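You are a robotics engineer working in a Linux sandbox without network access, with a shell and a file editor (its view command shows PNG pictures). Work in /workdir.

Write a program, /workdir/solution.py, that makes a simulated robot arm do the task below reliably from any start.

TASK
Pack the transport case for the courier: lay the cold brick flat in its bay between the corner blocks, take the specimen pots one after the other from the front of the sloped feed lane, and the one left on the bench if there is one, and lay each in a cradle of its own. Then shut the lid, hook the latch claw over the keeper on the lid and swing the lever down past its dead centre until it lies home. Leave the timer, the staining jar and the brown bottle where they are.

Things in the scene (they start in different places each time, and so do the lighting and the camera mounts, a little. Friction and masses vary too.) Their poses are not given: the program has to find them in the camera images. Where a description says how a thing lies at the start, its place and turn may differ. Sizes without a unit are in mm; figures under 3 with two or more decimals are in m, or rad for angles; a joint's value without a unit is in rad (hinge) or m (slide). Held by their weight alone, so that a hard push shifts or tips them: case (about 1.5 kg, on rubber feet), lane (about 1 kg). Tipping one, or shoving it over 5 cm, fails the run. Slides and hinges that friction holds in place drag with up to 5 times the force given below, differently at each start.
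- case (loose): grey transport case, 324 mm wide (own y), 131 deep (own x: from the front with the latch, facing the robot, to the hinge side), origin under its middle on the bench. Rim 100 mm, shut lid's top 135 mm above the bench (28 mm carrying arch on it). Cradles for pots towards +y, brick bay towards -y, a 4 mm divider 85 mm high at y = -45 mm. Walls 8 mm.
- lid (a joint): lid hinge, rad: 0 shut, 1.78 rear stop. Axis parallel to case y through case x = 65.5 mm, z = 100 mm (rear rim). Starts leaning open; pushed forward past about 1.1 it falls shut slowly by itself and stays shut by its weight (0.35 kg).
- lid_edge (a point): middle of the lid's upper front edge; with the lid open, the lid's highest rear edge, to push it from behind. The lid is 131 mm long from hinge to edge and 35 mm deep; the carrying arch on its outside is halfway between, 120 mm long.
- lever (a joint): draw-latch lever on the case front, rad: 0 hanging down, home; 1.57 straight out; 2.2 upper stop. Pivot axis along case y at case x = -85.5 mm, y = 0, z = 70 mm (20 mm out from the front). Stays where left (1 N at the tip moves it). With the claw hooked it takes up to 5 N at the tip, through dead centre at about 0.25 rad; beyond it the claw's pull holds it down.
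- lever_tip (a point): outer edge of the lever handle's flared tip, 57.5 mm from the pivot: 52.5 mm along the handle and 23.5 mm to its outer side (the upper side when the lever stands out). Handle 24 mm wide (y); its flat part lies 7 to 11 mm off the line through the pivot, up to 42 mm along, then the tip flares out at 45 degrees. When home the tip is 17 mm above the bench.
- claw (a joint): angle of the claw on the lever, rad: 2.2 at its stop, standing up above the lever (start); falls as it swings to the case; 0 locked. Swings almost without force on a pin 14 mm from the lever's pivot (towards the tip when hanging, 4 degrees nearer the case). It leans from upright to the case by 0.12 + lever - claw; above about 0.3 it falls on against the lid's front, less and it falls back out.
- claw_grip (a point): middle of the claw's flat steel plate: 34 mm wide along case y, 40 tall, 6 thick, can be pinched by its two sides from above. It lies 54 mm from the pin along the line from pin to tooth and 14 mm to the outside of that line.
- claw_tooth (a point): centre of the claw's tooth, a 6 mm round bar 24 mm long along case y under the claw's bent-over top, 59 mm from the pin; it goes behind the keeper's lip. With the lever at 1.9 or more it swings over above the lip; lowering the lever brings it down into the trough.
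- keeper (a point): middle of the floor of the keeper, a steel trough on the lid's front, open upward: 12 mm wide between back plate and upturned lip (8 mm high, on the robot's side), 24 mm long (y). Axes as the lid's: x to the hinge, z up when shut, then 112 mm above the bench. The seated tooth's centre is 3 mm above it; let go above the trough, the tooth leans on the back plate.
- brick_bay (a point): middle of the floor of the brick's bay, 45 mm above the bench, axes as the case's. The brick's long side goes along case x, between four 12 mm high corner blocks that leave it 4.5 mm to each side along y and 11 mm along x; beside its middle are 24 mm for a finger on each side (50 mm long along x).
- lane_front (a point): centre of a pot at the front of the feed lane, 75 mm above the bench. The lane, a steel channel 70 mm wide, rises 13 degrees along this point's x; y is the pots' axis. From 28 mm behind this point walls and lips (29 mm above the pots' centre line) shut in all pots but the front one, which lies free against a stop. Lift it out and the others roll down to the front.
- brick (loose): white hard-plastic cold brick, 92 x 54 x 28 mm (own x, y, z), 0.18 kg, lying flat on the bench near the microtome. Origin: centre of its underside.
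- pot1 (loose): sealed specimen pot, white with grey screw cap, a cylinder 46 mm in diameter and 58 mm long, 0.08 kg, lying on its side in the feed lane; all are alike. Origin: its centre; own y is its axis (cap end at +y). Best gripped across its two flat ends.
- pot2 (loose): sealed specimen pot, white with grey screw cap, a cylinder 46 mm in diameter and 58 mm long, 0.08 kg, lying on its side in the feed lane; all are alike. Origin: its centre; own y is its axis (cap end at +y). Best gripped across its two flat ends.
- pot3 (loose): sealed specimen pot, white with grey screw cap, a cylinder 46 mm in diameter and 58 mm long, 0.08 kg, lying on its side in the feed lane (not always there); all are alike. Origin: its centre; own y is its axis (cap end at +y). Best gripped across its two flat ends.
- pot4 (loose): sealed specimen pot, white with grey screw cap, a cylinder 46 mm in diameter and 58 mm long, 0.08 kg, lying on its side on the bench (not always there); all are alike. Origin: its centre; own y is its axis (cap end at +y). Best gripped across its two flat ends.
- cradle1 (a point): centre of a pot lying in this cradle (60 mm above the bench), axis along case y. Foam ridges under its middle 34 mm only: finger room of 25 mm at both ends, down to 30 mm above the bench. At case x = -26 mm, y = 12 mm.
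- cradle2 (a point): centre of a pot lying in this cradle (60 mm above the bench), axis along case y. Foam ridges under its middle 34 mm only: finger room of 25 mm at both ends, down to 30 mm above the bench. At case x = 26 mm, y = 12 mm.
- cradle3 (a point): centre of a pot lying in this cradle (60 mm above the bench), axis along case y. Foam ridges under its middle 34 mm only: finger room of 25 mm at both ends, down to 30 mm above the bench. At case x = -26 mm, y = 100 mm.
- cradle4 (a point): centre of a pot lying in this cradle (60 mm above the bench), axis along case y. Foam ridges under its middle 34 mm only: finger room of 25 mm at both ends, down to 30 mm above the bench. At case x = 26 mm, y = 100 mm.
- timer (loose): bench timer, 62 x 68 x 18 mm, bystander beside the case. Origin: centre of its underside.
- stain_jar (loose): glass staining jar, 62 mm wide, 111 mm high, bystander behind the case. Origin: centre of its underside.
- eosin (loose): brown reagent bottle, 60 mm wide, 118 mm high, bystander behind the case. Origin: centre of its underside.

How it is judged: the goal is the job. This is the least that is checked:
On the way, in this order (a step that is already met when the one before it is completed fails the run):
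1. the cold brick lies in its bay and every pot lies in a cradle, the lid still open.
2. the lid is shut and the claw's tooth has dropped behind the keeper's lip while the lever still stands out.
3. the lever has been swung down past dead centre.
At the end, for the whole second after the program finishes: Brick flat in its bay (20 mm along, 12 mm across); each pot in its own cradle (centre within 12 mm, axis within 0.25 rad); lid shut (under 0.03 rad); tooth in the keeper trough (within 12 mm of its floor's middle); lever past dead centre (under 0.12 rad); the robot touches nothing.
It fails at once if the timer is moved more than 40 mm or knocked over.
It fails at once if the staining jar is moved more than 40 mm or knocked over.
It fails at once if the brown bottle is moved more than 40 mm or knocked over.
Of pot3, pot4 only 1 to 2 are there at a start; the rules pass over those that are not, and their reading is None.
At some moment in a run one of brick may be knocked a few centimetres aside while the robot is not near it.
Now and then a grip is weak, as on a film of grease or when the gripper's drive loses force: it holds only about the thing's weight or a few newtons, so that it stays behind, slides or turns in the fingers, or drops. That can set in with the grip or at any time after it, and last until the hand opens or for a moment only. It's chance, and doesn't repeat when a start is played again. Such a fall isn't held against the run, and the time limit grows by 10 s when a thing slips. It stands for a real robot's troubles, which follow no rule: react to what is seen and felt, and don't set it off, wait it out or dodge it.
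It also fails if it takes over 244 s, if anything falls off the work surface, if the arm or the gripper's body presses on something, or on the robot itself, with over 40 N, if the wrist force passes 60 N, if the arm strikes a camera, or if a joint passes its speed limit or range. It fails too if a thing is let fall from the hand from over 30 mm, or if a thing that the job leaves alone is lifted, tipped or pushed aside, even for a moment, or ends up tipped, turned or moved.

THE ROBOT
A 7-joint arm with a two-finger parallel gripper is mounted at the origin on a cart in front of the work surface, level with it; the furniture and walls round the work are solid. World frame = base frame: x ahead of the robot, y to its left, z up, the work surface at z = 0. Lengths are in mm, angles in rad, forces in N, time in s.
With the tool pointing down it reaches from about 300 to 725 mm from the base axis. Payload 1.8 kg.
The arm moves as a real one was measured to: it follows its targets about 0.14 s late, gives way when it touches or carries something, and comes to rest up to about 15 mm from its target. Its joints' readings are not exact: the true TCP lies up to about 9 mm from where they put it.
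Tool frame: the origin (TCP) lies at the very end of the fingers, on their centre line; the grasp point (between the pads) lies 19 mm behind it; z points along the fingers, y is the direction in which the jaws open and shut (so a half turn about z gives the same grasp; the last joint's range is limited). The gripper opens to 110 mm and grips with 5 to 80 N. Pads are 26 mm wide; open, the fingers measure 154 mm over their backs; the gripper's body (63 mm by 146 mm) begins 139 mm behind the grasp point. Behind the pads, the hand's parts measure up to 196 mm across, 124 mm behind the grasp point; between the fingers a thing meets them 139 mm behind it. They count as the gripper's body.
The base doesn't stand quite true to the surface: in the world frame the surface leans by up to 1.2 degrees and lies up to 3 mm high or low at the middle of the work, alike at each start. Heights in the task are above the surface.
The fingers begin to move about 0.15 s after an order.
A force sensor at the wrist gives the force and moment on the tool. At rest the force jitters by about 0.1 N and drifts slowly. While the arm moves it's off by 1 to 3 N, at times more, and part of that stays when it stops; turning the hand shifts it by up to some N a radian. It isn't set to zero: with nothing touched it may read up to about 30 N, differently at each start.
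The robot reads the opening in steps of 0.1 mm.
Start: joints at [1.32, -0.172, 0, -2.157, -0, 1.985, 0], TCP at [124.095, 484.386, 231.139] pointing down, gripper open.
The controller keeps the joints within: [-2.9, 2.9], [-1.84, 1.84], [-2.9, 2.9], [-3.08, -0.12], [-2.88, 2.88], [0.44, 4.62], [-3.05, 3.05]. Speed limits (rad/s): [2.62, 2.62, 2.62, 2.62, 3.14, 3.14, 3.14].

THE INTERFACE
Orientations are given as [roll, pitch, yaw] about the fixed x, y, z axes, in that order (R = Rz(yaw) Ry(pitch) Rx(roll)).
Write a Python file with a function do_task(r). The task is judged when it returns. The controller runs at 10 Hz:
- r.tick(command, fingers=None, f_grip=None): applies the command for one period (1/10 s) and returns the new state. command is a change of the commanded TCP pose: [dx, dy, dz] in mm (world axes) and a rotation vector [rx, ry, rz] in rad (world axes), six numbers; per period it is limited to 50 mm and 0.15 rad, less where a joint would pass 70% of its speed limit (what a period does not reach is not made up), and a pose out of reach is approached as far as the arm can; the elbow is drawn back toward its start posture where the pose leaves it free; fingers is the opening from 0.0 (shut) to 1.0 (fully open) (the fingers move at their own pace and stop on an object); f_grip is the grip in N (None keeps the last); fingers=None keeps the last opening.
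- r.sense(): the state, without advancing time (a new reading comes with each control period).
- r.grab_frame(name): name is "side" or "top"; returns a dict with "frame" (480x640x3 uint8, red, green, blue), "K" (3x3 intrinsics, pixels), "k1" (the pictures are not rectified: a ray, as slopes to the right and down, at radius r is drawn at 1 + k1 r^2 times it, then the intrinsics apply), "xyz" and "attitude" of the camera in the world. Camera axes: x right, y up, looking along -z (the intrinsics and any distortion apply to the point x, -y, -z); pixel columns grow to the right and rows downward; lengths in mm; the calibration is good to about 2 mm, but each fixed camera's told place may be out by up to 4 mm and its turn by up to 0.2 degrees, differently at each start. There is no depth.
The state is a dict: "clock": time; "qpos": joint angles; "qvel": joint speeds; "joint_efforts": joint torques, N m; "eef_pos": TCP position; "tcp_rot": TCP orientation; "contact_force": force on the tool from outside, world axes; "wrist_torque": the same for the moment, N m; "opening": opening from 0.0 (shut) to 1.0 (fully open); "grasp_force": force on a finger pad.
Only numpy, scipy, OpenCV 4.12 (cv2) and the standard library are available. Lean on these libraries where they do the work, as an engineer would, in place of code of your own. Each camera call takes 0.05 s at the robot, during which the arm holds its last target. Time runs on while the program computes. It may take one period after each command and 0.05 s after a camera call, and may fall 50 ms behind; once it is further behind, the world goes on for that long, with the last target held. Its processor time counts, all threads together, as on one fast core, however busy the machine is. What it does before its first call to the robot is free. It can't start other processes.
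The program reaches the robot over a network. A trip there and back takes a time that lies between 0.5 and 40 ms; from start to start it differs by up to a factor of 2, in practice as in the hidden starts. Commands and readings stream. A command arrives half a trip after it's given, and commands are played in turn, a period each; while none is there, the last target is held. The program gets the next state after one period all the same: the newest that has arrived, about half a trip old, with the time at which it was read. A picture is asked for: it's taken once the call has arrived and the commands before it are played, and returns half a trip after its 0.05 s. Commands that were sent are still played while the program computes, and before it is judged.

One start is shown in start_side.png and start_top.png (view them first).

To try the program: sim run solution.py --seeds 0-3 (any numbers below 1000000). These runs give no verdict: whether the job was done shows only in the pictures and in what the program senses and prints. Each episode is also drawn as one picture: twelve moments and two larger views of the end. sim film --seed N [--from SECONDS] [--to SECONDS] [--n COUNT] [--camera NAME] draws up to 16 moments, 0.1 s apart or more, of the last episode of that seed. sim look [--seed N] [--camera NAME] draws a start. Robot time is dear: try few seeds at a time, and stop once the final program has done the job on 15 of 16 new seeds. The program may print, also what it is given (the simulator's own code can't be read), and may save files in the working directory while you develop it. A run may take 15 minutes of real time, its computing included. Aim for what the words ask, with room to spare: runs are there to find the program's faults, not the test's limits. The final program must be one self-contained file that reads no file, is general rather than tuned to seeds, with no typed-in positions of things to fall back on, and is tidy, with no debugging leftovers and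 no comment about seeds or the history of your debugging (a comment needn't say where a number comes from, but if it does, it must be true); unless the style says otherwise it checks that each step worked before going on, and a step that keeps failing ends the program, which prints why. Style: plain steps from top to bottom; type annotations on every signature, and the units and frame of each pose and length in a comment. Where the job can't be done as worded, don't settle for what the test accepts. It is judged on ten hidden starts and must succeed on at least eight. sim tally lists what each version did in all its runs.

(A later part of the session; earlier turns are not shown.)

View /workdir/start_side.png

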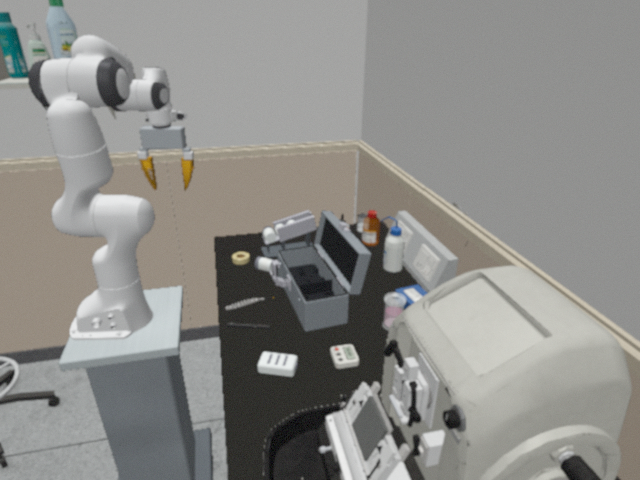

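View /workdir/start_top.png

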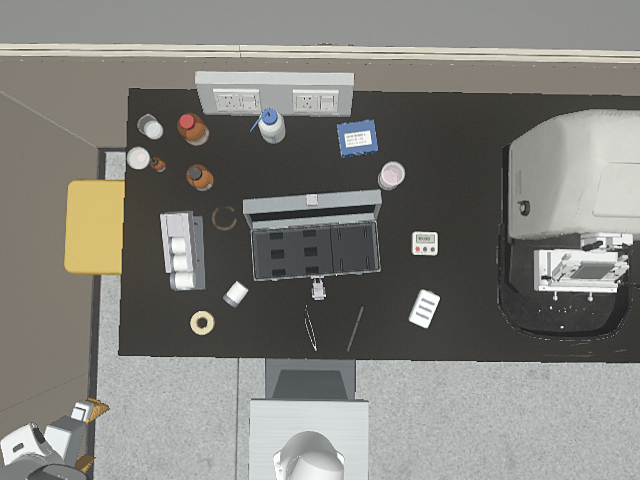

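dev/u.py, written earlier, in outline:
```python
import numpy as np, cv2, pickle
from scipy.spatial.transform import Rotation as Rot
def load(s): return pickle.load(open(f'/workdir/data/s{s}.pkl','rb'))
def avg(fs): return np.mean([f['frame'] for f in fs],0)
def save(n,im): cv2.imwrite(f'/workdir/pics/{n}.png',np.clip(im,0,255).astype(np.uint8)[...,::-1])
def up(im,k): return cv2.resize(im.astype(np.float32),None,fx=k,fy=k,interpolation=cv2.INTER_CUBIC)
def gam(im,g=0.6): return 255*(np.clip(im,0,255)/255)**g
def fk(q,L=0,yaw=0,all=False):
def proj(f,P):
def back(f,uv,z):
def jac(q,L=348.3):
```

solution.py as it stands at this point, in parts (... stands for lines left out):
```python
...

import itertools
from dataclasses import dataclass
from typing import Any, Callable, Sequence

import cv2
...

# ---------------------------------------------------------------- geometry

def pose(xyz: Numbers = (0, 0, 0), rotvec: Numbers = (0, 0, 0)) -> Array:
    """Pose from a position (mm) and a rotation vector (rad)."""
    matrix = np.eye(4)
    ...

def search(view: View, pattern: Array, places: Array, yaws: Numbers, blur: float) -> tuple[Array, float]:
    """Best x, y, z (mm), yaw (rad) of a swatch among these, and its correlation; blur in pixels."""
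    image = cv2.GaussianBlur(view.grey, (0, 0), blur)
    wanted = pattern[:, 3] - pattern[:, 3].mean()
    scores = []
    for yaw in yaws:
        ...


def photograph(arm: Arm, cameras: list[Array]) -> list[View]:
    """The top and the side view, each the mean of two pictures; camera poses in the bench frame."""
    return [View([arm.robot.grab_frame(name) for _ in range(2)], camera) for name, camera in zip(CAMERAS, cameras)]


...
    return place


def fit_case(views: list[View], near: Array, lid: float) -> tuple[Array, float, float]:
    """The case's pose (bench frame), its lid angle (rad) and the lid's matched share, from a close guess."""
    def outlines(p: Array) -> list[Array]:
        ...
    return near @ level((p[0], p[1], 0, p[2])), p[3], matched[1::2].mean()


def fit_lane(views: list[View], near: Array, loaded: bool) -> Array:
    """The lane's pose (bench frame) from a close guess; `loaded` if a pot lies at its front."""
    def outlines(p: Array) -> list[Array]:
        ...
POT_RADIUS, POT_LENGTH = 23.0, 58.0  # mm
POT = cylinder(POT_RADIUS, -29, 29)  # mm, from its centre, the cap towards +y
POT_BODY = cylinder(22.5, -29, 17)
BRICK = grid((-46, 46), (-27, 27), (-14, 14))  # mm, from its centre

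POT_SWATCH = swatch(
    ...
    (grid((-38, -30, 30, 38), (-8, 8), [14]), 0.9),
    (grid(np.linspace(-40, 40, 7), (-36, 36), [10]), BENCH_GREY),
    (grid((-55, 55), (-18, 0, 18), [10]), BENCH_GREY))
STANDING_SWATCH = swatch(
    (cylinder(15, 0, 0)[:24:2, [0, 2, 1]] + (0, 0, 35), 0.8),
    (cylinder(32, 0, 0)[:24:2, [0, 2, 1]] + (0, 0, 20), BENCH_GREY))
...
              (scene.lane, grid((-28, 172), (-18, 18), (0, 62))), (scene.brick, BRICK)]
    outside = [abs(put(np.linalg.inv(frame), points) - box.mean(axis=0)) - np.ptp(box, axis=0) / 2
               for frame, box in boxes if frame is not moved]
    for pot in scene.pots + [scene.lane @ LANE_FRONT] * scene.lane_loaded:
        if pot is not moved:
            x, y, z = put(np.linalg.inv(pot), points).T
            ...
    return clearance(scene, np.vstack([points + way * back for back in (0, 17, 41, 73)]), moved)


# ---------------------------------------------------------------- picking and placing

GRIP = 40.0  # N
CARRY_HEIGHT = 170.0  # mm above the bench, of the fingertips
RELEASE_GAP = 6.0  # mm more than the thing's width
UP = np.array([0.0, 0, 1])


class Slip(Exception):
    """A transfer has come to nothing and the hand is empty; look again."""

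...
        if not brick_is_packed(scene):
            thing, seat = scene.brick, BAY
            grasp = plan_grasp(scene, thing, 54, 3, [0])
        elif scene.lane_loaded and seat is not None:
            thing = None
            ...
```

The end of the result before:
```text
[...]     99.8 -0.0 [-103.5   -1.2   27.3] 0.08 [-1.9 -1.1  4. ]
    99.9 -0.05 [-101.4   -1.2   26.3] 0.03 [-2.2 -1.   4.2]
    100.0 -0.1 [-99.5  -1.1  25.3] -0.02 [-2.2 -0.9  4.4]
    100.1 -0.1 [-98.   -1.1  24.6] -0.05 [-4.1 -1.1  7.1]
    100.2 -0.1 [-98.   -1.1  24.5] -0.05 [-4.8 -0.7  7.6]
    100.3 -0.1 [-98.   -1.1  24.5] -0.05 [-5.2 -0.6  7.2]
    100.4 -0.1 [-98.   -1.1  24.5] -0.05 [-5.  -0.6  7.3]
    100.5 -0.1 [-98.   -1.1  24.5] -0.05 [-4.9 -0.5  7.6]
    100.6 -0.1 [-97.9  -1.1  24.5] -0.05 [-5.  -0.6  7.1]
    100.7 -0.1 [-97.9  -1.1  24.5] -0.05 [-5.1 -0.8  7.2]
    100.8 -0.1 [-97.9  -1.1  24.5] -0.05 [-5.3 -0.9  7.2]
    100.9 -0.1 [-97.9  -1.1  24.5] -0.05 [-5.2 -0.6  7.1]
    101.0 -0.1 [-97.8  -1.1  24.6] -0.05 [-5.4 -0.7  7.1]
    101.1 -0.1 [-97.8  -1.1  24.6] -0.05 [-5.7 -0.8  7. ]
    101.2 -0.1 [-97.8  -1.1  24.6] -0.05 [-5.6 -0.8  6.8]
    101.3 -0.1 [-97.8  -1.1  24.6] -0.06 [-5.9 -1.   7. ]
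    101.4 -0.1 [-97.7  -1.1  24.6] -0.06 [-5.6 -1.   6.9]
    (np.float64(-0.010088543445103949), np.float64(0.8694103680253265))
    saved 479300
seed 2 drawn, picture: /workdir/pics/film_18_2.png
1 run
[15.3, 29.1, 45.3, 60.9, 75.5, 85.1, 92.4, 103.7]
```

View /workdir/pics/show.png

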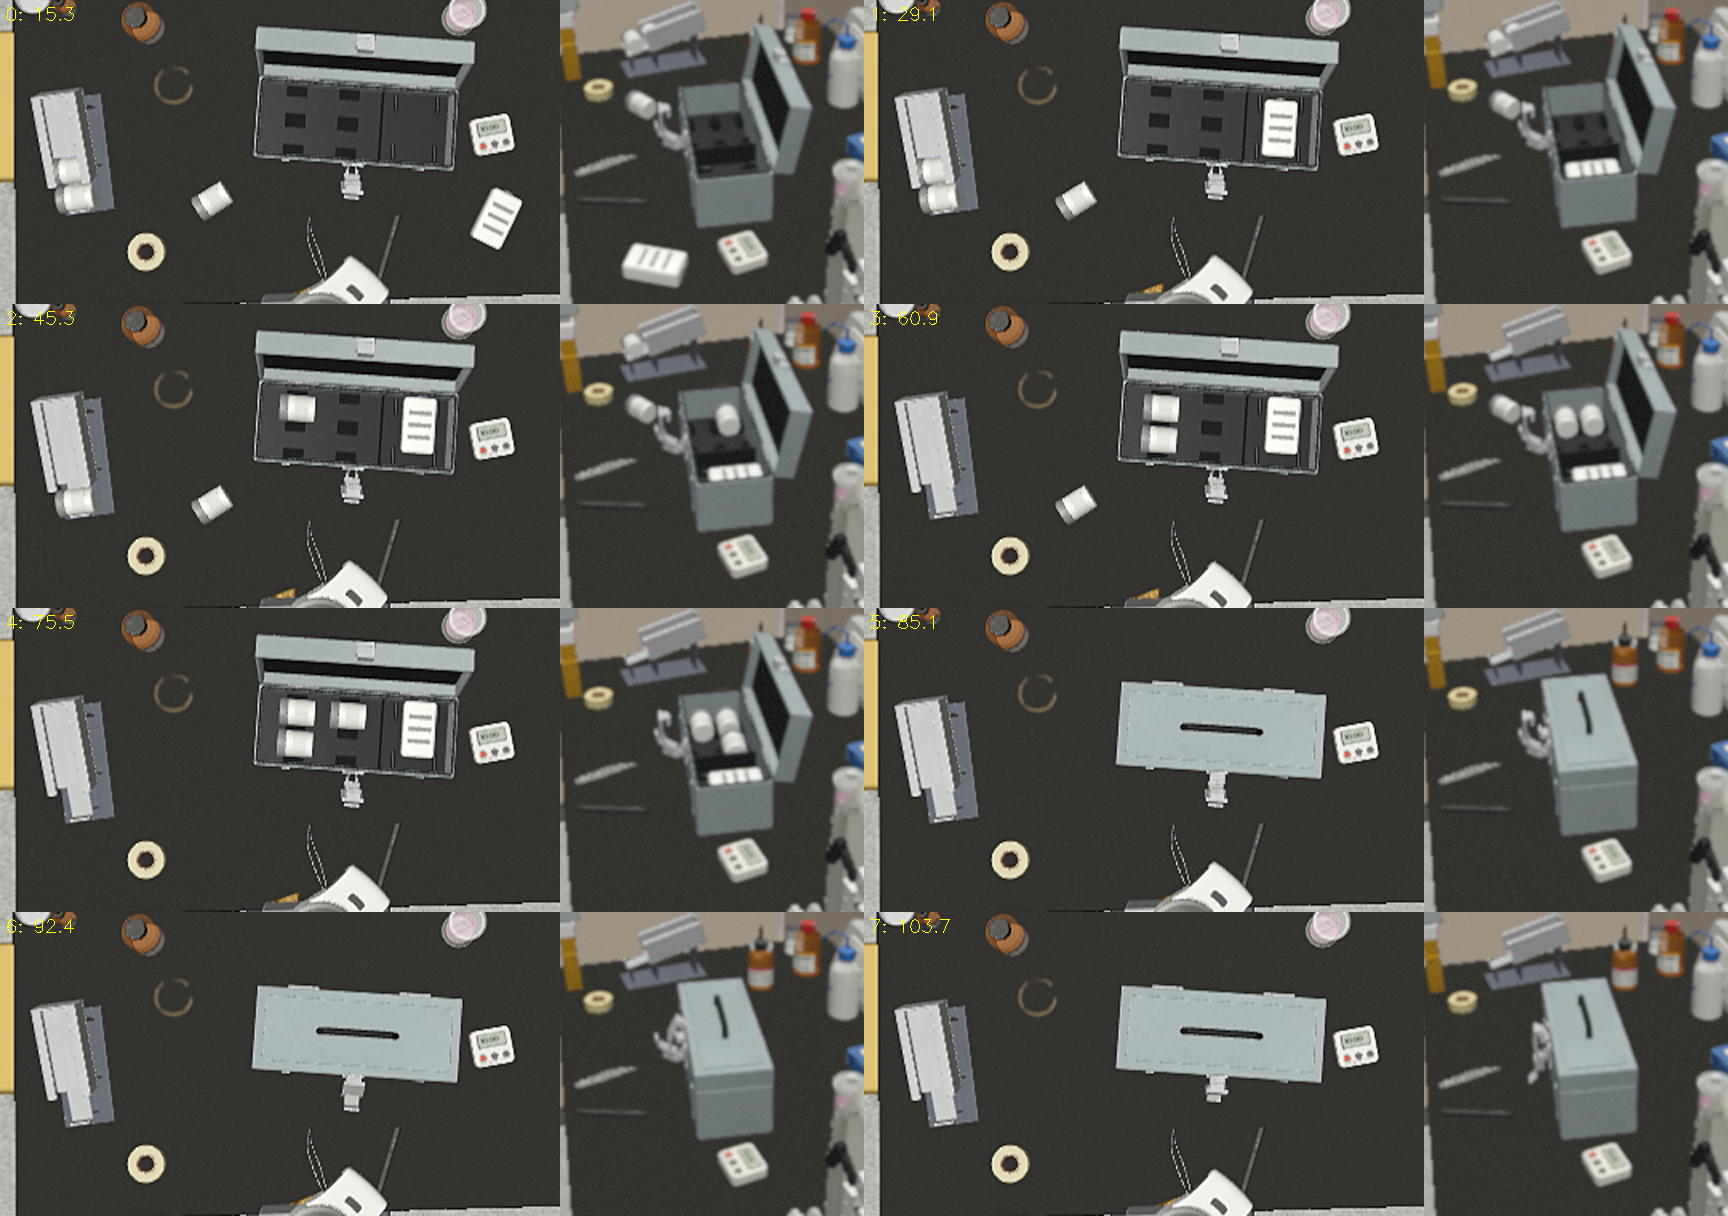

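```bash
cd /workdir/dev; cat > lib.py <<'E'
import sys,pickle;sys.path.insert(0,'/workdir')
from solution import *
from u import save,up,plot
np.set_printoptions(suppress=True,precision=2,linewidth=190)
def looks(seed):
    D=pickle.load(open(f'/workdir/data/run{seed}.pkl','rb'));G=[]
    for t,n,f in D['frames'][8:]:
        if G and t-G[-1][0]<.6: G[-1][1].setdefault(n,[]).append(f)
        else: G.append((t,{n:[f]}))
    return D,[(t,[View(g[n],c) for n,c in zip(CAMERAS,D['cameras'])]) for t,g in G if len(g)==2]
def rect(v,T,P,gridstep=40):
    im=cv2.remap(v.rgb*255,v.project(put(T,P)).astype(np.float32),None,cv2.INTER_CUBIC);im[::gridstep,::4]=im[::4,::gridstep]=(255,0,0);return im
E
python3 - <<'E'
from lib import *
D,L=looks(2);sc=interpret(L[0][1],None);a=[];b=[]
for i in (5,6,7):
    V=L[i][1]
    xs,ys=np.meshgrid(np.arange(-40,-140,-.25),np.arange(60,-60,-.25),indexing='ij');a.append(rect(V[0],sc.case,np.stack([xs,ys,0*xs+120],-1)))
    zs,xs=np.meshgrid(np.arange(170,0,-.25),np.arange(-160,-40,.25),indexing='ij');b.append(rect(V[1],sc.case,np.stack([xs,0*xs-12,zs],-1)))
xs,ys=np.meshgrid(np.arange(50,-50,-.25),np.arange(60,-60,-.25),indexing='ij');a.append(rect(L[2][1][0],sc.lane@LANE_FRONT,np.stack([xs,ys,0*xs+10],-1)))
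xs,ys=np.meshgrid(np.arange(100,-70,-.25),np.arange(60,-60,-.25),indexing='ij');b.append(rect(L[4][1][0],sc.lane@LANE_FRONT,np.stack([xs,ys,0*xs+10],-1)))
save('z',np.vstack([np.hstack(a),np.hstack(b)]))
E
```

View /workdir/pics/z.png

```text
pot [440.   176.    23.     0.59] 0.95 [-143.2  231.7   23. ]
```

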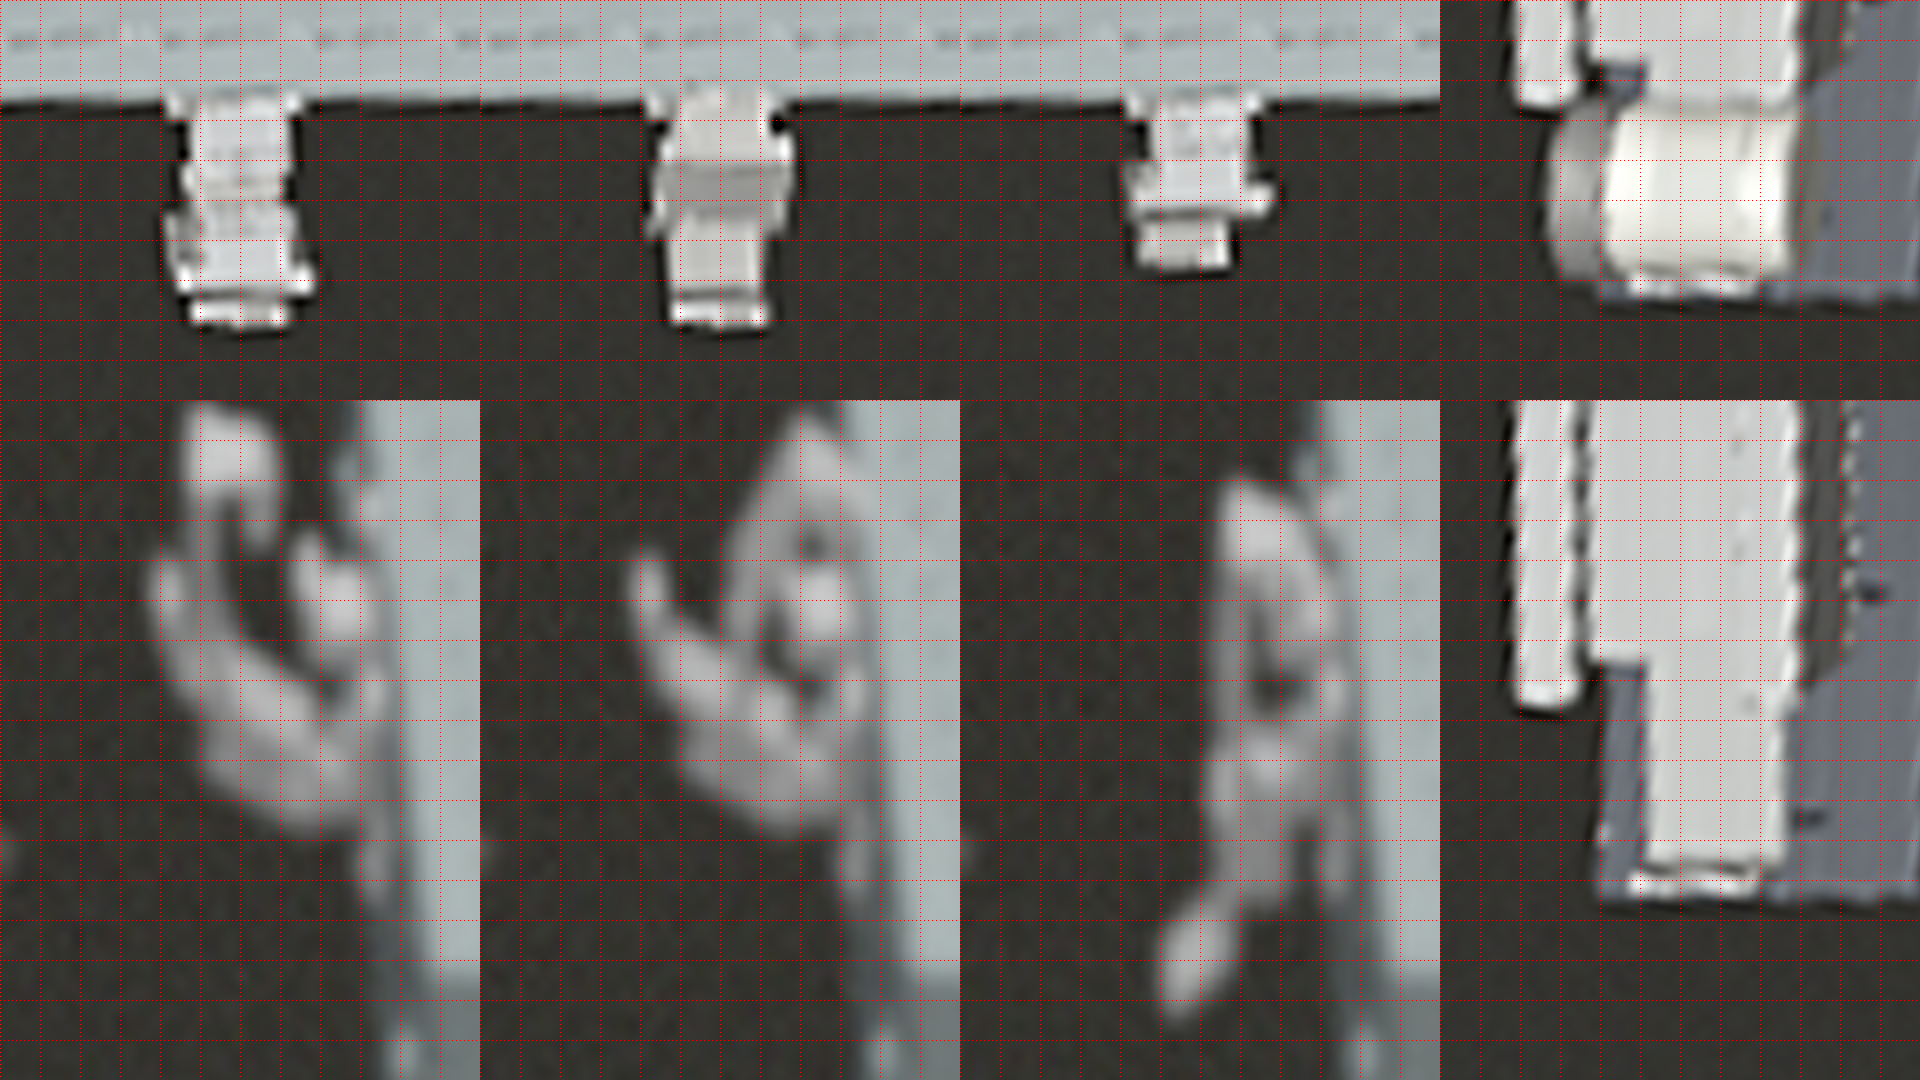

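```bash
cd /workdir; python3 - <<'E'
s=open('dev/p4_scene.py').read()
a=s.index("def fit_case(");b=s.index("def fit_lane(")
s=s[:a]+'''def fit_case(views: list[View], near: Array) -> Array:
    """The open case's pose (bench frame), from a close guess."""
    def outlines(p: Array) -> list[Array]:
        case = near @ level((p[0], p[1], 0, p[2]))
        return [view.project(put(case, part)) for view in views for part in (CASE_BODY, put(lid_pose(p[3]), LID))]

    parts = [(view, view.light) for view in views for _ in range(2)]
    p, matched = fit_outlines(parts, outlines, (0, 0, 0, LID_OPEN), (5, 5, 0.03, 0.03))
    if matched[:2].mean() < 0.4:
        raise Failure("the open case's outline was not found")
    return near @ level((p[0], p[1], 0, p[2]))


def fit_shut_lid(views: list[View], near: Array) -> tuple[Array, float]:
    """The case's pose (bench frame) and lid angle (rad; infinite if far from shut), from the lid's top face."""
    def outlines(p: Array) -> list[Array]:
        lid = near @ level((p[0], p[1], 0, p[2])) @ lid_pose(p[3])
        return [view.project(put(lid, grid((-131, 0), (-162, 162), [35]))) for view in views]

    p, matched = fit_outlines([(view, view.light) for view in views], outlines, (0, 0, 0, 0), (3, 3, 0.02, 0.05))
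    print("shut lid", p.round(3), matched.round(2))
    return near @ level((p[0], p[1], 0, p[2])), p[3] if matched[0] > 0.5 else np.inf


'''+s[b:]
a=s.index("STANDING_SWATCH = ")
s=s[:a]+'''STANDING_SWATCH = swatch((put(UPRIGHT, cylinder(15, 29, 29)), 0.8), (put(UPRIGHT, cylinder(31, 0, 0)), BENCH_GREY))
LATCH = grid((-128, -66), (-19, 19), (55, 152))  # mm, case frame, as it starts
BAY = np.array([0, -100.7, 59])  # mm, case frame: centre of the packed brick
# Centres of packed pots (mm, case frame). The pair by the wall is filled first, while there is room to lean.
CRADLES = np.array([(26, 100, 60), (-26, 100, 60), (26, 12, 60), (-26, 12, 60)])
BENCH_PLACES = grid(range(260, 780, 4), range(-500, 520, 4), [0])  # mm, bench frame: where things are looked for


@dataclass
class Scene:
    """What one look shows. Poses are in the bench frame; those of brick and pots are of their centres."""
    views: list[View]
    case: Array
    lane: Array
    in_lane: int  # number of pots in the lane
    brick: Array
    pots: list[Array]  # all that are out of the lane
    background: Array  # the first look's grey top picture without the loose brick and pot
    clutter: Array  # mm, points on the other things that lie on the bench


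def over_case(case: Array, points: Array, margin: float = 0.0) -> Array:
    """Which points (mm, bench frame) are over the case's body, grown by `margin` mm."""
    return (abs(put(np.linalg.inv(case), points)[..., :2]) < CASE_BODY[-1, :2] + margin).all(axis=-1)


def in_bay(case: Array, brick: Array) -> bool:
    """Whether the brick lies flat between the corner blocks; poses in the bench frame."""
    local = np.linalg.inv(case) @ brick
    return bool((abs(local[:3, 3] - BAY) < (14, 7, 6)).all() and abs(local[0, 0]) > np.cos(0.15))


def cradle_of(case: Array, pot: Array) -> int | None:
    """Number of the cradle that the pot lies in, if any; poses in the bench frame."""
    local = np.linalg.inv(case) @ pot
    fits = (abs(local[:3, 3] - CRADLES) < (5, 9, 12)).all(axis=1) & (abs(local[1, 1]) > np.cos(0.15))
    return int(fits.argmax()) if fits.any() else None


def paint(image: Array, view: View, points: Array, border: int, value: float = 0.0) -> None:
    """Paint over the hull of these points (mm, bench frame) and `border` pixels round it."""
    hull = cv2.convexHull(view.project(points).round().astype(np.int32))
    cv2.fillConvexPoly(image, hull, value)
    cv2.polylines(image, [hull], True, value, 2 * border)


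def likely_places(top: View, case: Array, mask: Array, on_bench: float, packed: float) -> Array:
    """Centres (mm, bench frame) well inside the mask's blobs, at these heights (mm) outside and inside the case."""
    points = BENCH_PLACES + np.where(over_case(case, BENCH_PLACES), packed, on_bench)[:, None] * UP
    return points[sample(cv2.erode(mask, np.ones((7, 7))), top.project(points)) > 0]


def fit_thing(views: list[View], case: Array, shapes: list[Array], near: Array, askew: bool) -> tuple[float, Array]:
    """Matched share of outline and pose (bench frame) of a loose thing, from a close guess.

    `shapes` are its bright convex parts (mm, own frame). Unless `askew`, it keeps the guess's height and tilt.
    """
    top, side = views
    near_wall = grid((-65.5, 65.5), (-162, -154), (3, 100))  # mm, case frame
    hider = side.project(put(case, near_wall if over_case(case, near[:3, 3]) else CASE_BODY))

    def outlines(change: Array) -> list[Array]:
        placed = [put(shifted(near, change), shape) for shape in shapes]
        return [top.project(points) for points in placed] + [side.project(placed[0]), hider]

    parts = [(None, top.grey)] * len(shapes) + [(side, side.light), (side, None)]
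    spread = (4, 4, 10, 0.2, 0.2, 0.15) if askew else (4, 4, 0.3, 0.003, 0.003, 0.15)
    change, matched = fit_outlines(parts, outlines, np.zeros(6), spread, (2.5, 2, 1.5))
    return (matched[:-1].mean() + matched[-1]) / 2, shifted(near, change)


def fit_fallen(views: list[View], case: Array, shapes: list[Array], near: Array, turns: Array) -> tuple[float, Array]:
    """As `fit_thing`, for a thing that may lie on others: tries several heights and turns (rad, own axes)."""
    sight = near[:3, 3] - views[0].camera[:3, 3]
    fits = [fit_thing(views, case, shapes, shifted(near, sight / sight[2] * rise) @ pose(rotvec=turn), True)
            for rise, turn in itertools.product((3, 22, 42), turns)]
    return max(fits, key=lambda fit: fit[0])


def find_brick(views: list[View], case: Array, mask: Array) -> Array:
    """The brick's pose (bench frame), looked for in the mask's blobs."""
    places = likely_places(views[0], case, mask, BRICK[-1, 2], BAY[2])
    place, score = search(views[0], BRICK_SWATCH, places, np.linspace(-np.pi / 2, np.pi / 2, 25), 0.8)
    if score < 0.75:
        raise Failure("the brick was not found")
    share, brick = fit_thing(views, case, [BRICK], level(place), False)
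    print("brick", round(score, 2), round(share, 2), put(np.linalg.inv(case), brick[:3, 3]).round(1))
    if over_case(case, brick[:3, 3], 30) and not in_bay(case, brick):
        share, brick = fit_fallen(views, case, [BRICK], brick, 0.45 * np.array([(0, 0, 0), (1, 0, 0), (-1, 0, 0), (0, 1, 0), (0, -1, 0)]))
        print(" fallen", round(share, 2), (np.linalg.inv(case) @ brick)[:3].round(2).T.tolist())
    return brick


def find_pot(views: list[View], case: Array, mask: Array, least: float) -> Array | None:
    """Pose (bench frame) of the clearest pot in the mask's blobs, if its correlation is at `least` this."""
    places = likely_places(views[0], case, mask, POT_RADIUS, CRADLES[0, 2])
    place, score = search(views[0], POT_SWATCH, places, np.linspace(-np.pi, np.pi, 33), 0.8)
    if score < least:
        return None
    shapes = [POT_BODY, POT]
    share, pot = fit_thing(views, case, shapes, level(place), False)
    packed = over_case(case, pot[:3, 3])
    print("pot", round(score, 2), round(share, 2), put(np.linalg.inv(case), pot[:3, 3]).round(1))
    if score > 0.915 and (not packed or cradle_of(case, pot) is not None):
        return pot

    nearby = places[np.linalg.norm(places - place[:3], axis=1) < 25]
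    standing = level(search(views[0], STANDING_SWATCH, nearby + 6 * UP, [0], 0.8)[0]) @ UPRIGHT
    fits = [(share + 0.1, pot)] if not packed or cradle_of(case, pot) is not None else []
    fits += [fit_thing(views, case, [POT], standing, packed)]
    fits += [fit_fallen(views, case, shapes, pot, np.array([(0, 0, 0), (0.5, 0, 0), (-0.5, 0, 0)]))] if packed else []
    for f in fits: print(" fallen", round(f[0], 2), (np.linalg.inv(case) @ f[1])[:3, [1, 3]].round(2).T.tolist())
    return max(fits, key=lambda fit: fit[0])[1]


def count_in_lane(top: View, lane: Array) -> int:
    """Number of pots queued from the lane's front; they are whiter than its floor."""
    def greys(points: Array) -> Array:
        return sample(top.grey, top.project(put(lane @ LANE_FRONT, points)))

    floor = np.median(greys(grid((140, 150, 160), (-10, 0), [-POT_RADIUS])))
    whiter = [np.percentile(greys(grid(np.linspace(-9, 9, 4) + 2 * POT_RADIUS * i, (-12, -4, 4, 12), [21])), 70) - floor
              for i in range(3)]
    print("lane", np.round(whiter, 2), floor.round(2))
    return int(np.cumprod(np.array(whiter) > 0.035).sum())


def interpret(views: list[View], before: Scene | None) -> Scene:
    """Find everything in a top and a side view, following on from the look `before`."""
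    top = views[0]
    case = fit_case(views, before.case if before else level(locate(top, CASE_SWATCH, "case")))
    lane = before.lane if before else level(locate(top, LANE_SWATCH, "lane"))
    lane = fit_lane(views, lane, before is None or count_in_lane(top, lane) > 0)

    # At first a pot has to look just like one. Later, whatever is new in the picture is brick or pot.
    mask = (top.grey > (before.background + 0.15 if before else 0.5)).astype(np.uint8)
    for points in (put(case @ lid_pose(LID_OPEN), LID), put(case, LATCH),
                   put(lane @ LANE_FRONT, LANE_CHANNEL), put(lane @ LANE_FRONT, POT)):
        paint(mask, top, points, 1)
    brick = find_brick(views, case, mask)
    paint(mask, top, put(brick, BRICK), 2)
    pots = []
    while len(pots) < len(CRADLES) and (pot := find_pot(views, case, mask, 0.6 if before else 0.9)) is not None:
        pots.append(pot)
        paint(mask, top, put(pot, POT), 1)
    if before:
        return Scene(views, case, lane, count_in_lane(top, lane), brick, pots, before.background, before.clutter)

    background = top.grey.copy()
    for points in [put(brick, BRICK)] + [put(pot, POT) for pot in pots]:
        paint(background, top, points, 3, BENCH_GREY)
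    paint(mask, top, put(case, CASE_BODY), 3)
    paint(mask, top, put(lane, LANE_FOOT), 2)
    raised = BENCH_PLACES + 15 * UP
    clutter = raised[sample(cv2.morphologyEx(mask, cv2.MORPH_OPEN, np.ones((3, 3))), top.project(raised)) > 0]
    return Scene(views, case, lane, count_in_lane(top, lane), brick, pots, background, clutter)


'''
s=s.replace("BRICK = grid((-46","UPRIGHT = pose(rotvec=(np.pi / 2, 0, 0))  # turns a lying pot cap up\nBRICK = grid((-46")
s=s.replace('''    """The top and the side view, each the mean of two pictures; camera poses in the bench frame."""
''','''    """Withdraw the arm and take the top and the side view; camera poses in the bench frame."""
    arm.travel(LOOKOUT, opening=0)
    arm.wait(0.4)
''')
open('dev/p4_scene.py','w').write(s)
s=open('dev/p1_head.py').read()
s=s.replace("def pose(xyz","UP = np.array([0.0, 0, 1])\n\n\ndef pose(xyz",1)
s=s.replace("def grid(",'''def at_height(start: Array, height: float) -> Array:
    """The same pose, moved straight up or down to `height` mm."""
    return shifted(start, UP * (height - start[2, 3]))


def grid(''',1)
open('dev/p1_head.py','w').write(s)
s=open('dev/p3_vis.py').read()
s=s.replace("    image = cv2.GaussianBlur(view.grey, (0, 0), blur)\n","    if len(places) == 0:\n        return np.zeros(4), 0.0\n    image = cv2.GaussianBlur(view.grey, (0, 0), blur)\n")
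open('dev/p3_vis.py','w').write(s)

s=open('dev/p5_task.py').read()
s=s[:s.index("# ---------------------------------------------------------------- picking")].replace("scene.lane_loaded","min(scene.in_lane, 1)")
s+='''def reachable(tool: Array) -> bool:
    """Whether the wrist is neither too near the shoulder nor too far from it at this tool pose (bench frame)."""
    to_hand = put(tool, (0, 0, -FINGERTIPS - FLANGE)) - LINKS[0][1] * UP
    along = to_hand @ tool[:3, 2]
    sideways = np.linalg.norm(to_hand - along * tool[:3, 2])
    return bool(225 < np.hypot(along, sideways - LINKS[6][0]) < 700)


# ---------------------------------------------------------------- planning grasps

GRIP = 40.0  # N
CARRY_HEIGHT = 170.0  # mm above the bench, of the fingertips
RELEASE_GAP = 6.0  # mm more than the thing's width
POT_DEPTH, BRICK_DEPTH = 9.0, 3.0  # mm past the centre; shallow, because the fingers thicken quickly


@dataclass
class Grasp:
    """A way to take a thing. Poses are in the bench frame."""
    thing: Array
    shape: Array  # mm, the thing's own frame
    tool: Array
    width: float  # mm between the pads when shut on the thing
    opening: float  # mm between the pads on the way in
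    direct: bool  # whether the thing can go into its place as it is then held


def grasp_pose(frame: Array, depth: float, yaw: float = 0.0, pitch: float = 0.0) -> Array:
    """Tool pose coming down on `frame` (bench frame), turned (rad), the tips `depth` mm past its origin."""
    tool = frame @ hand((0, 0, 0), yaw, pitch) @ pose((0, 0, depth))
    return tool if tool[1, 1] <= 0 else tool @ pose(rotvec=(0, 0, np.pi))


def lane_grasp(scene: Scene) -> Grasp:
    """The front pot, taken by its ends square to the slope so that it clears the lane's lips."""
    pot = scene.lane @ LANE_FRONT
    return Grasp(pot, POT, grasp_pose(pot, POT_DEPTH), POT_LENGTH, POT_LENGTH + 22, True)


def plan_grasp(scene: Scene, thing: Array) -> Grasp:
    """The best grasp of the brick or of a pot that is out of the lane (pose in the bench frame)."""
    ways = []  # tool pose, width, direct, how awkward (worth so many mm of clearance)
    if thing is scene.brick:
        ways += [(grasp_pose(thing, BRICK_DEPTH), 54, True, 0), (grasp_pose(thing, BRICK_DEPTH, np.pi / 2), 92, False, 9)]
    elif abs(thing[2, 1]) > 0.8:
        ways += [(grasp_pose(pose(thing[:3, 3]), 0, yaw, pitch), 2 * POT_RADIUS, False, 3 * abs(pitch))
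                 for yaw in np.arange(6) * np.pi / 6 for pitch in (0, -0.3, 0.3)]
    else:
        x, y, z = thing[:3, 1]
        flat = level((*thing[:3, 3], np.arctan2(-x, y)))
        for pitch in (0, -0.25, 0.25, -0.5, 0.5):
            ways += [(grasp_pose(flat @ pose(rotvec=(np.arcsin(z), 0, 0)), POT_DEPTH, 0, pitch), POT_LENGTH, True, 4 * abs(pitch)),
                     (grasp_pose(flat, POT_DEPTH, np.pi / 2, pitch), 2 * POT_RADIUS, False, 8 + 4 * abs(pitch))]

    options = []
    for (tool, width, direct, awkward), spare in itertools.product(ways, (18, 12, 7)):
        if reachable(tool) and reachable(tool @ pose((0, 0, -70))):
            free = room(scene, tool, width + spare, -tool[:3, 2], thing)
            merit = min(free, spare / 2) + 2 * min(free - 2, 0) - awkward
            options.append((merit, Grasp(thing, BRICK if thing is scene.brick else POT, tool, width, width + spare, direct)))
    if not options:
        raise Failure(f"the thing at {thing[:3, 3].round()} mm is out of reach")
    merit, grasp = max(options, key=lambda option: option[0])
    print("grasp", round(merit, 1), grasp.width, grasp.opening, grasp.tool[:3, 2].round(2))
    return grasp


def plan_release(scene: Scene, grasp: Grasp, seat: Array) -> Array:
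    """The roomiest tool pose (bench frame) that lays the held thing at `seat` (mm, case frame).

    Next to an end wall the hand leans away from it a little.
    """
    depth, shifts = (BRICK_DEPTH, [0]) if grasp.shape is BRICK else (POT_DEPTH, (-3, -1.5, 0, 1.5, 3))
    options = []
    for shift, roll in itertools.product(shifts, (-0.06, -0.03, 0, 0.05, 0.1)):
        tool = scene.case @ hand(seat + (0, shift, 15 * abs(roll)), roll=roll) @ pose((0, 0, depth))
        free = room(scene, tool, grasp.width + RELEASE_GAP, UP, grasp.thing)
        options.append((free - 8 * abs(roll) - 0.2 * abs(shift), tool))
    return max(options, key=lambda option: option[0])[1]


def plan_set_down(scene: Scene, grasp: Grasp) -> Array:
    """Tool pose (bench frame) that lays the held thing on a free part of the bench, ready for a direct grasp."""
    held = np.linalg.inv(grasp.tool) @ grasp.thing
    yaw, pitch = 0.0, 0.0
    if not grasp.direct:
        yaw = np.copysign(np.pi / 2, grasp.tool[1, 0])
        pitch = np.clip(np.arctan2(held[2, 1] * np.copysign(1, held[0, 1]), abs(held[0, 1])), -0.95, 0.95)
    turned = hand((0, 0, 0), yaw, pitch)
    points = put(turned @ held, grasp.shape)
    options = []
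    for spot in grid((360, 390, 420), range(-240, 241, 40), [-points[:, 2].min()]):
        tool = shifted(turned, spot)
        if reachable(tool):
            around = spot * (1, 1, 0) + grid(np.linspace(-45, 45, 5), np.linspace(-70, 70, 7), (30, 90, 150))
            free = min(room(scene, tool, grasp.opening, UP, grasp.thing), clearance(scene, around, grasp.thing))
            options.append((min(free, 12) - 0.01 * abs(put(tool, (0, 0, -400))[1]), tool))
    merit, tool = max(options, key=lambda option: option[0])
    print("set down", round(merit, 1), tool[:3, 2:].round(2).T.tolist())
    return tool


# ---------------------------------------------------------------- packing

class Setback(Exception):
    """A transfer has come to nothing and the hand is empty; the message says why."""


def set_fingers(arm: Arm, opening: float) -> None:
    """Order an opening (mm) and wait until the fingers have stopped."""
    arm.wait(0.3, opening, GRIP)
    for _ in range(20):
        was = arm.opening()
        arm.wait(PERIOD)
        if abs(arm.opening() - was) < 0.3:
            return


def check_held(arm: Arm, grasp: Grasp) -> None:
    """Raise a Setback if the fingers have shut on nothing."""
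    if arm.opening() < grasp.width / 2:
        raise Setback("the thing slipped out of the fingers")


def check_brick_unmoved(arm: Arm, scene: Scene) -> None:
    """Raise a Setback if the side camera no longer shows the brick where it was at the last look."""
    side = scene.views[1]
    pixels = side.project(put(scene.brick, grid(np.linspace(-56, 56, 15), np.linspace(-37, 37, 11), [14])))
    change = sample(View([arm.robot.grab_frame("side")]).grey, pixels) - sample(side.grey, pixels)
    print("unmoved", np.mean(abs(change) > 0.25))
    if np.mean(abs(change) > 0.25) > 0.08:
        raise Setback("the brick has moved")


def pick(arm: Arm, scene: Scene, grasp: Grasp) -> None:
    """Take the thing and lift it to the carrying height."""
    watch = partial(check_held, arm, grasp)
    outside = grasp.tool @ pose((0, 0, -70))
    above = at_height(outside, max(CARRY_HEIGHT, outside[2, 3]))
    arm.travel(above, opening=grasp.opening)
    arm.travel(outside, 200, within=2)
    if grasp.shape is BRICK and not over_case(scene.case, grasp.thing[:3, 3]):
        check_brick_unmoved(arm, scene)

    arm.move(grasp.tool, 90, within=1, limit=7)
    trouble = None
    if np.linalg.norm(gap(grasp.tool, arm.tcp())[:3]) > 12:
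        trouble = "the fingers were stopped on the way in"
    else:
        set_fingers(arm, 0)
        print("gripped", round(arm.state["clock"], 1), round(arm.opening(), 1), round(arm.state["grasp_force"], 1), gap(grasp.tool, arm.tcp())[:3].round(1))
        if abs(arm.opening() - grasp.width) > 6:
            trouble = "the fingers did not shut on the thing as planned"
        elif arm.state["grasp_force"] < GRIP / 3:
            trouble = "the grip is too weak"
        elif not arm.move(outside, 130, limit=12, watch=watch):
            trouble = "the thing is caught"
            arm.move(grasp.tool, 90, within=2, limit=6)
    if trouble:
        set_fingers(arm, grasp.opening)
        arm.travel(outside, 130)
        raise Setback(trouble)
    arm.travel(above, watch=watch)


def lower(arm: Arm, grasp: Grasp, tool: Array) -> float:
    """Carry the held thing over `tool` (bench frame) and lower it by feel; returns how far short (mm) it stopped."""
    watch = partial(check_held, arm, grasp)
    arm.travel(at_height(tool, CARRY_HEIGHT), watch=watch)
    if arm.move(shifted(tool, 85 * UP), 200, within=1.5, limit=10, watch=watch):
        arm.move(tool, 90, within=1, limit=6, watch=watch)
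    print("lowered", round(arm.state["clock"], 1), gap(tool, arm.tcp())[:3].round(1), arm.force().round(1))
    return arm.tcp()[2, 3] - tool[2, 3]


def transfer(arm: Arm, scene: Scene, grasp: Grasp, seat: Array) -> None:
    """Move a thing to `seat` (mm, case frame), or else to the bench for a better grasp."""
    release = plan_release(scene, grasp, seat) if grasp.direct else None
    pick(arm, scene, grasp)
    if release is not None and lower(arm, grasp, release) < 20:
        set_fingers(arm, grasp.width + RELEASE_GAP)
        return
    arm.travel(at_height(arm.aim(), max(CARRY_HEIGHT, arm.aim()[2, 3])), 150)
    if lower(arm, grasp, plan_set_down(scene, grasp)) > 45:
        raise Failure("the thing could not be laid down on the bench")
    set_fingers(arm, grasp.width + 18)
    arm.travel(arm.aim() @ pose((0, 0, -50)), 130)


def pack(arm: Arm, cameras: list[Array]) -> Array:
    """Pack brick, lane pots and loose pots, looking afresh after each move; returns the case's pose (bench frame)."""
    scene = interpret(photograph(arm, cameras), None)
    total = scene.in_lane + len(scene.pots)
    for _ in range(12):
        filled = [cradle_of(scene.case, pot) for pot in scene.pots]
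        strays = [pot for pot, cradle in zip(scene.pots, filled) if cradle is None]
        in_the_way = [pot for pot in strays if over_case(scene.case, pot[:3, 3])]
        free = [seat for number, seat in enumerate(CRADLES) if number not in filled]
        if in_the_way:
            grasp, seat = plan_grasp(scene, max(in_the_way, key=lambda pot: pot[2, 3])), free[0]
        elif not in_bay(scene.case, scene.brick):
            grasp, seat = plan_grasp(scene, scene.brick), BAY
        elif scene.in_lane and free:
            grasp, seat = lane_grasp(scene), free[0]
        elif strays:
            grasp, seat = plan_grasp(scene, strays[0]), free[0]
        elif len(scene.pots) < total:
            raise Failure(f"only {len(scene.pots)} of the {total} pots can be found")
        else:
            return scene.case

        try:
            transfer(arm, scene, grasp, seat)
        except Setback as setback:
            print(f"At {arm.state['clock']:.0f} s {setback}; looking again.")
        arm.travel(at_height(arm.aim(), max(CARRY_HEIGHT, arm.aim()[2, 3])), 170)
        scene = interpret(photograph(arm, cameras), scene)
    raise Failure("the case is still not packed after twelve transfers")


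# ---------------------------------------------------------------- lid and latch

LEVER_PIVOT = np.array([-85.5, 0, 70])  # mm, case frame
PUSH_PITCH = 0.3  # rad; keeps the hand away from what the fingertips push
TRIES = 3


def pusher(case: Array, corner: Numbers, side: float = 1.0) -> Array:
    """Tool pose (bench frame) with the fingertips' far corner (side -1: near corner) at `corner` (mm, case frame)."""
    return case @ hand(corner, pitch=PUSH_PITCH) @ pose((-side * FINGER_HALF_WIDTH, 0, 0))


def on_lever(case: Array, angle: float) -> Array:
    """Tool pose (bench frame) that presses on the lever at this angle (rad).

    At first the fingertips ride on the lever's tip, leaning so as to push along its arc.
    Once they lie flat on the flare, their corner stays in the crook of the handle.
    """
    lever = pose(LEVER_PIVOT, (0, angle, 0))
    flat = np.pi / 4 + PUSH_PITCH
    if angle > flat:
        return case @ hand(put(lever, (-23.5, 0, -52.5)), pitch=np.interp(angle, (flat, 1.9), (PUSH_PITCH, -0.25)))
    return pusher(case, put(lever, (-14.3, 0, -43.3)))


def latch_reach(top: View, case: Array, width: float, height: float) -> float:
    """Case x (mm) out to which the latch, seen from above at `height` mm, is at least `width` mm wide."""
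    xs, ys = np.arange(-160.0, -85), np.arange(-25.0, 26)
    greys = sample(top.grey, top.project(put(case, grid(xs, ys, [height])))).reshape(len(xs), len(ys))
    wide = (greys > (greys.max() + 2 * np.median(greys)) / 3).sum(axis=1) >= width
    wide = np.convolve(wide, np.ones(4), "valid") == 4
    return xs[wide.argmax()] if wide.any() else xs[-1]


def claw_is_over(top: View, case: Array) -> bool:
    """Whether the claw, which is wider than the lever, leans on the lid."""
    print("claw", latch_reach(top, case, 31, 115))
    return latch_reach(top, case, 31, 115) > -106


def shut_lid(arm: Arm, cameras: list[Array], case: Array) -> Array:
    """Tip the lid over from behind; returns the case's pose (bench frame) afterwards."""
    def behind(angle: float) -> Array:
        return pusher(case, put(lid_pose(angle), (-131, 0, 35)) + (6, 0, -18), -1)

    start = shifted(behind(LID_OPEN), 12 * case[:3, 0])
    for attempt in range(TRIES):
        arm.travel(at_height(LOOKOUT, 275), opening=0)
        arm.travel(at_height(start, 275))
        arm.travel(start, 150, within=3)
        for angle in (1.5, 1.2, 0.85 - 0.15 * attempt):
            arm.move(behind(angle), 90, limit=12)
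        arm.wait(0.3)
        arm.travel(at_height(arm.aim(), 275))
        for _ in range(4):  # the lid sinks slowly
            found, angle = fit_shut_lid(photograph(arm, cameras), case)
            if angle < 0.035:
                return found
    raise Failure("the lid does not shut")


def hook_claw(arm: Arm, cameras: list[Array], case: Array) -> None:
    """Push the claw's plate until the claw falls against the lid, its tooth above the keeper."""
    for attempt in range(TRIES):
        arm.travel(pusher(case, (-140, 0, 170)))
        arm.travel(pusher(case, (-140, 0, 136)), 150, within=1.5)
        arm.move(pusher(case, (-90 + 3 * attempt, 0, 136)), 60, within=1.5, limit=5)
        arm.wait(0.3)
        arm.travel(pusher(case, (-130, 0, 170)), 120)
        if claw_is_over(photograph(arm, cameras)[0], case):
            return
    raise Failure("the claw does not stay over the keeper")


def swing_lever(arm: Arm, cameras: list[Array], case: Array) -> None:
    """Press the lever down along its arc until it lies home."""
    for _ in range(TRIES):
        angle = 2.1
        arm.travel(at_height(on_lever(case, angle), 175))
        arm.travel(shifted(on_lever(case, angle), 8 * UP), 150, within=1.5)
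        arm.move(on_lever(case, angle), 50, limit=10)
        sag, at_end = arm.sag, 0
        for _ in range(120):
            if np.linalg.norm(gap(on_lever(case, angle), arm.tcp())[:3]) < 14:  # wait while the lever resists
                angle = max(angle - 0.05, -0.1)
            arm.step(on_lever(case, angle))
            at_end += angle == -0.1
            if np.linalg.norm(arm.force()) > 20 or (at_end > 3 and np.linalg.norm(arm.force()) > 9) or at_end > 15:
                break
        print("lever", round(arm.state["clock"], 1), round(angle, 2), put(np.linalg.inv(case) @ arm.tcp(), (13, 0, 0)).round(1), arm.force().round(1))
        arm.relax(sag)
        arm.travel(shifted(arm.aim(), 25 * UP - 35 * case[:3, 0]), 100)
        views = photograph(arm, cameras)
        case, lid = fit_shut_lid(views, case)
        if lid > 0.035 or not claw_is_over(views[0], case):
            raise Failure("the claw has come off the keeper")
        print("tip", latch_reach(views[0], case, 12, 20))
        if latch_reach(views[0], case, 12, 20) > -114:  # home, the tip is at x = -109 mm
            return
    raise Failure("the lever does not go home")


def do_task(r: Any) -> None:
    """Pack the case, shut it and latch it."""
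    arm = Arm(r)
    try:
        cameras = calibrate(arm)
        case = pack(arm, cameras)
        case = shut_lid(arm, cameras, case)
        hook_claw(arm, cameras, case)
        swing_lever(arm, cameras, case)
        print(f"Packed, shut and latched after {arm.state['clock']:.0f} s.")
    except Failure as failure:
        print(f"Stopped after {arm.state['clock']:.0f} s: {failure}.")
'''
open('dev/p5_task.py','w').write(s)
s=open('dev/p1_head.py').read()
s=s.replace("from typing","from functools import partial\nfrom typing")
open('dev/p1_head.py','w').write(s)
E
cat > dev/build.sh <<'E'
cd /workdir; cat dev/p1_head.py dev/p2_arm.py dev/p3_vis.py dev/p4_scene.py dev/p5_task.py > solution.py
E
bash dev/build.sh; cd dev; OMP_NUM_THREADS=1 python3 - <<'E'
from lib import *
from u import load
for s in range(10):
    d=load(s);V=[View(d[n],np.linalg.inv(BENCH)@View(d[n]).camera) for n in CAMERAS];print('--',s)
    sc=interpret(V,None)
    for p in sc.pots:
        g=plan_grasp(sc,p)
        if not g.direct: plan_set_down(sc,g)
for s in (1,2):
    D,L=looks(s);sc=None
    for t,V in L[:-3]: print('--',t);sc=interpret(V,sc)
    print(fit_shut_lid(L[0][1],sc.case)[1])
    for t,V in L[-3:]:
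        c,a=fit_shut_lid(V,sc.case);print(t,a,[latch_reach(V[0],c,w,115) for w in(27,29,31,33)],latch_reach(V[0],c,12,20))
E
```

```text
-- 0
brick 0.97 0.55 [-110.8 -331.3   14.1]
pot 0.96 0.64 [-147.3   75.8   22.9]
lane [0.12 0.11 0.12] 0.83
grasp 1.0 46.0 64.0 [ 0.  0. -1.]
set down 12.0 [[-0.0, -0.0, -1.0], [360.0, 0.0, 14.0]]
-- 1
brick 0.97 0.32 [-232.1 -300.5   13.8]
pot 0.96 0.57 [-150.5  143.3   22.9]
lane [0.15 0.15 0.15] 0.75
grasp 9.0 58.0 76.0 [-0.  0. -1.]
-- 2
brick 0.98 0.52 [-139.1 -251.7   13.9]
pot 0.95 0.6 [-144.   233.2   23. ]
lane [0.1  0.11 0.01] 0.78
grasp 9.0 58.0 76.0 [-0.  0. -1.]
-- 3
brick 0.98 0.46 [-129.4 -322.4   14.1]
pot 0.95 0.64 [-132.3  206.    22.9]
lane [0.15 0.14 0.15] 0.81
grasp 4.0 58.0 70.0 [-0.45  0.17 -0.88]
-- 4
brick 0.98 0.51 [ -90.9 -302.6   13.8]
pot 0.96 0.55 [-197.6  147.9   22.9]
lane [ 0.19  0.19 -0.01] 0.75
grasp 9.0 58.0 76.0 [ 0.  0. -1.]
-- 5
brick 0.98 0.53 [-160.1 -269.7   13.8]
pot 0.96 0.66 [-139.2  117.4   23. ]
lane [0.19 0.2  0.19] 0.74
grasp 8.0 58.0 76.0 [ 0.13 -0.21 -0.97]
-- 6
brick 0.98 0.51 [-117.4 -217.1   14.2]
pot 0.95 0.39 [-175.9  234.3   23. ]
lane [0.08 0.09 0.09] 0.79
grasp 9.0 58.0 76.0 [-0.  0. -1.]
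-- 7
brick 0.98 0.5 [-105.6 -298.9   13.8]
lane [0.22 0.23 0.22] 0.73
-- 8
brick 0.98 0.53 [-207.5 -382.6   14.2]
pot 0.94 0.7 [-195.6   98.2   23. ]
lane [ 0.08  0.08 -0.  ] 0.81
grasp 9.0 58.0 76.0 [ 0.  0. -1.]
-- 9
brick 0.98 0.47 [-158.8 -172.9   13.9]
pot 0.95 0.53 [-140.4  244.    23. ]
lane [0.18 0.18 0.18] 0.76
grasp 9.0 58.0 76.0 [-0.  0. -1.]
-- 15.3333
brick 0.97 0.54 [-231.2 -300.2   14. ]
pot 0.96 0.73 [-148.8  145.1   23. ]
lane [0.15 0.15 0.15] 0.76
-- 30.0667
lane [0.15 0.15 0.15] 0.76
brick 0.98 0.52 [  -1.  -102.    58.8]
pot 0.96 0.74 [-148.8  145.2   23. ]
lane [0.15 0.15 0.15] 0.76
-- 47.5667
lane [0.15 0.15 0.15] 0.76
brick 0.97 0.5 [ -11.  -105.3   58.8]
pot 0.95 0.71 [25.8 98.9 60. ]
lane [0.15 0.15 0.15] 0.76
shut lid [ 1.33  3.09  0.   -0.09] [0.43 0.35]
inf
shut lid [ 1.41 -0.06  0.   -0.03] [0.84 0.66]
57.4417 -0.03219878352583864 [np.float64(-118.0), np.float64(-118.0), np.float64(-118.0), np.float64(-116.0)] -128.0
shut lid [ 1.41 -0.09  0.   -0.03] [0.84 0.65]
63.8333 -0.03166141437390712 [np.float64(-101.0), np.float64(-99.0), np.float64(-98.0), np.float64(-86.0)] -128.0
shut lid [ 1.29 -0.13  0.   -0.03] [0.84 0.67]
70.275 -0.02779222077114901 [np.float64(-98.0), np.float64(-98.0), np.float64(-97.0), np.float64(-86.0)] -146.0
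-- 15.275
brick 0.98 0.43 [-139.7 -251.5   14. ]
pot 0.95 0.63 [-143.3  231.8   23. ]
lane [0.11 0.11 0.01] 0.79
-- 29.05
lane [0.11 0.11 0.01] 0.79
brick 0.98 0.78 [   0.4 -101.7   58.8]
pot 0.95 0.64 [-143.3  231.9   23. ]
lane [0.11 0.11 0.01] 0.79
-- 45.275
lane [0.11 0.01 0.01] 0.79
brick 0.97 0.79 [  11.9 -106.1   58.8]
pot 0.95 0.65 [-143.   232.2   23. ]
pot 0.94 0.77 [26.8 97.6 60. ]
lane [0.11 0.01 0.01] 0.79
-- 60.875
lane [0.   0.01 0.01] 0.8
brick 0.97 0.79 [  11.9 -106.    58.8]
pot 0.95 0.64 [-143.1  232.1   23. ]
pot 0.94 0.7 [-26.   97.9  60. ]
pot 0.94 0.78 [26.7 97.6 60. ]
lane [0.   0.01 0.  ] 0.8
-- 75.4583
lane [0.   0.01 0.  ] 0.79
brick 0.97 0.8 [  11.9 -106.    58.8]
pot 0.95 0.68 [26.7 13.8 59.9]
pot 0.94 0.68 [-26.1  97.9  60. ]
pot 0.94 0.74 [26.7 97.5 59.9]
lane [0.   0.01 0.  ] 0.79
shut lid [ 2.17 -1.71 -0.   -0.09] [0.44 0.06]
inf
shut lid [ 1.14  0.11  0.   -0.01] [0.83 0.96]
85.0917 -0.010482549459366794 [np.float64(-114.0), np.float64(-114.0), np.float64(-114.0), np.float64(-114.0)] -126.0
shut lid [ 1.12  0.1   0.   -0.01] [0.83 0.95]
92.4417 -0.010318813393981822 [np.float64(-99.0), np.float64(-98.0), np.float64(-98.0), np.float64(-98.0)] -126.0
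shut lid [ 1.12  0.11  0.   -0.01] [0.83 0.96]
103.6917 -0.010016041109394136 [np.float64(-94.0), np.float64(-94.0), np.float64(-94.0), np.float64(-94.0)] -111.0
```

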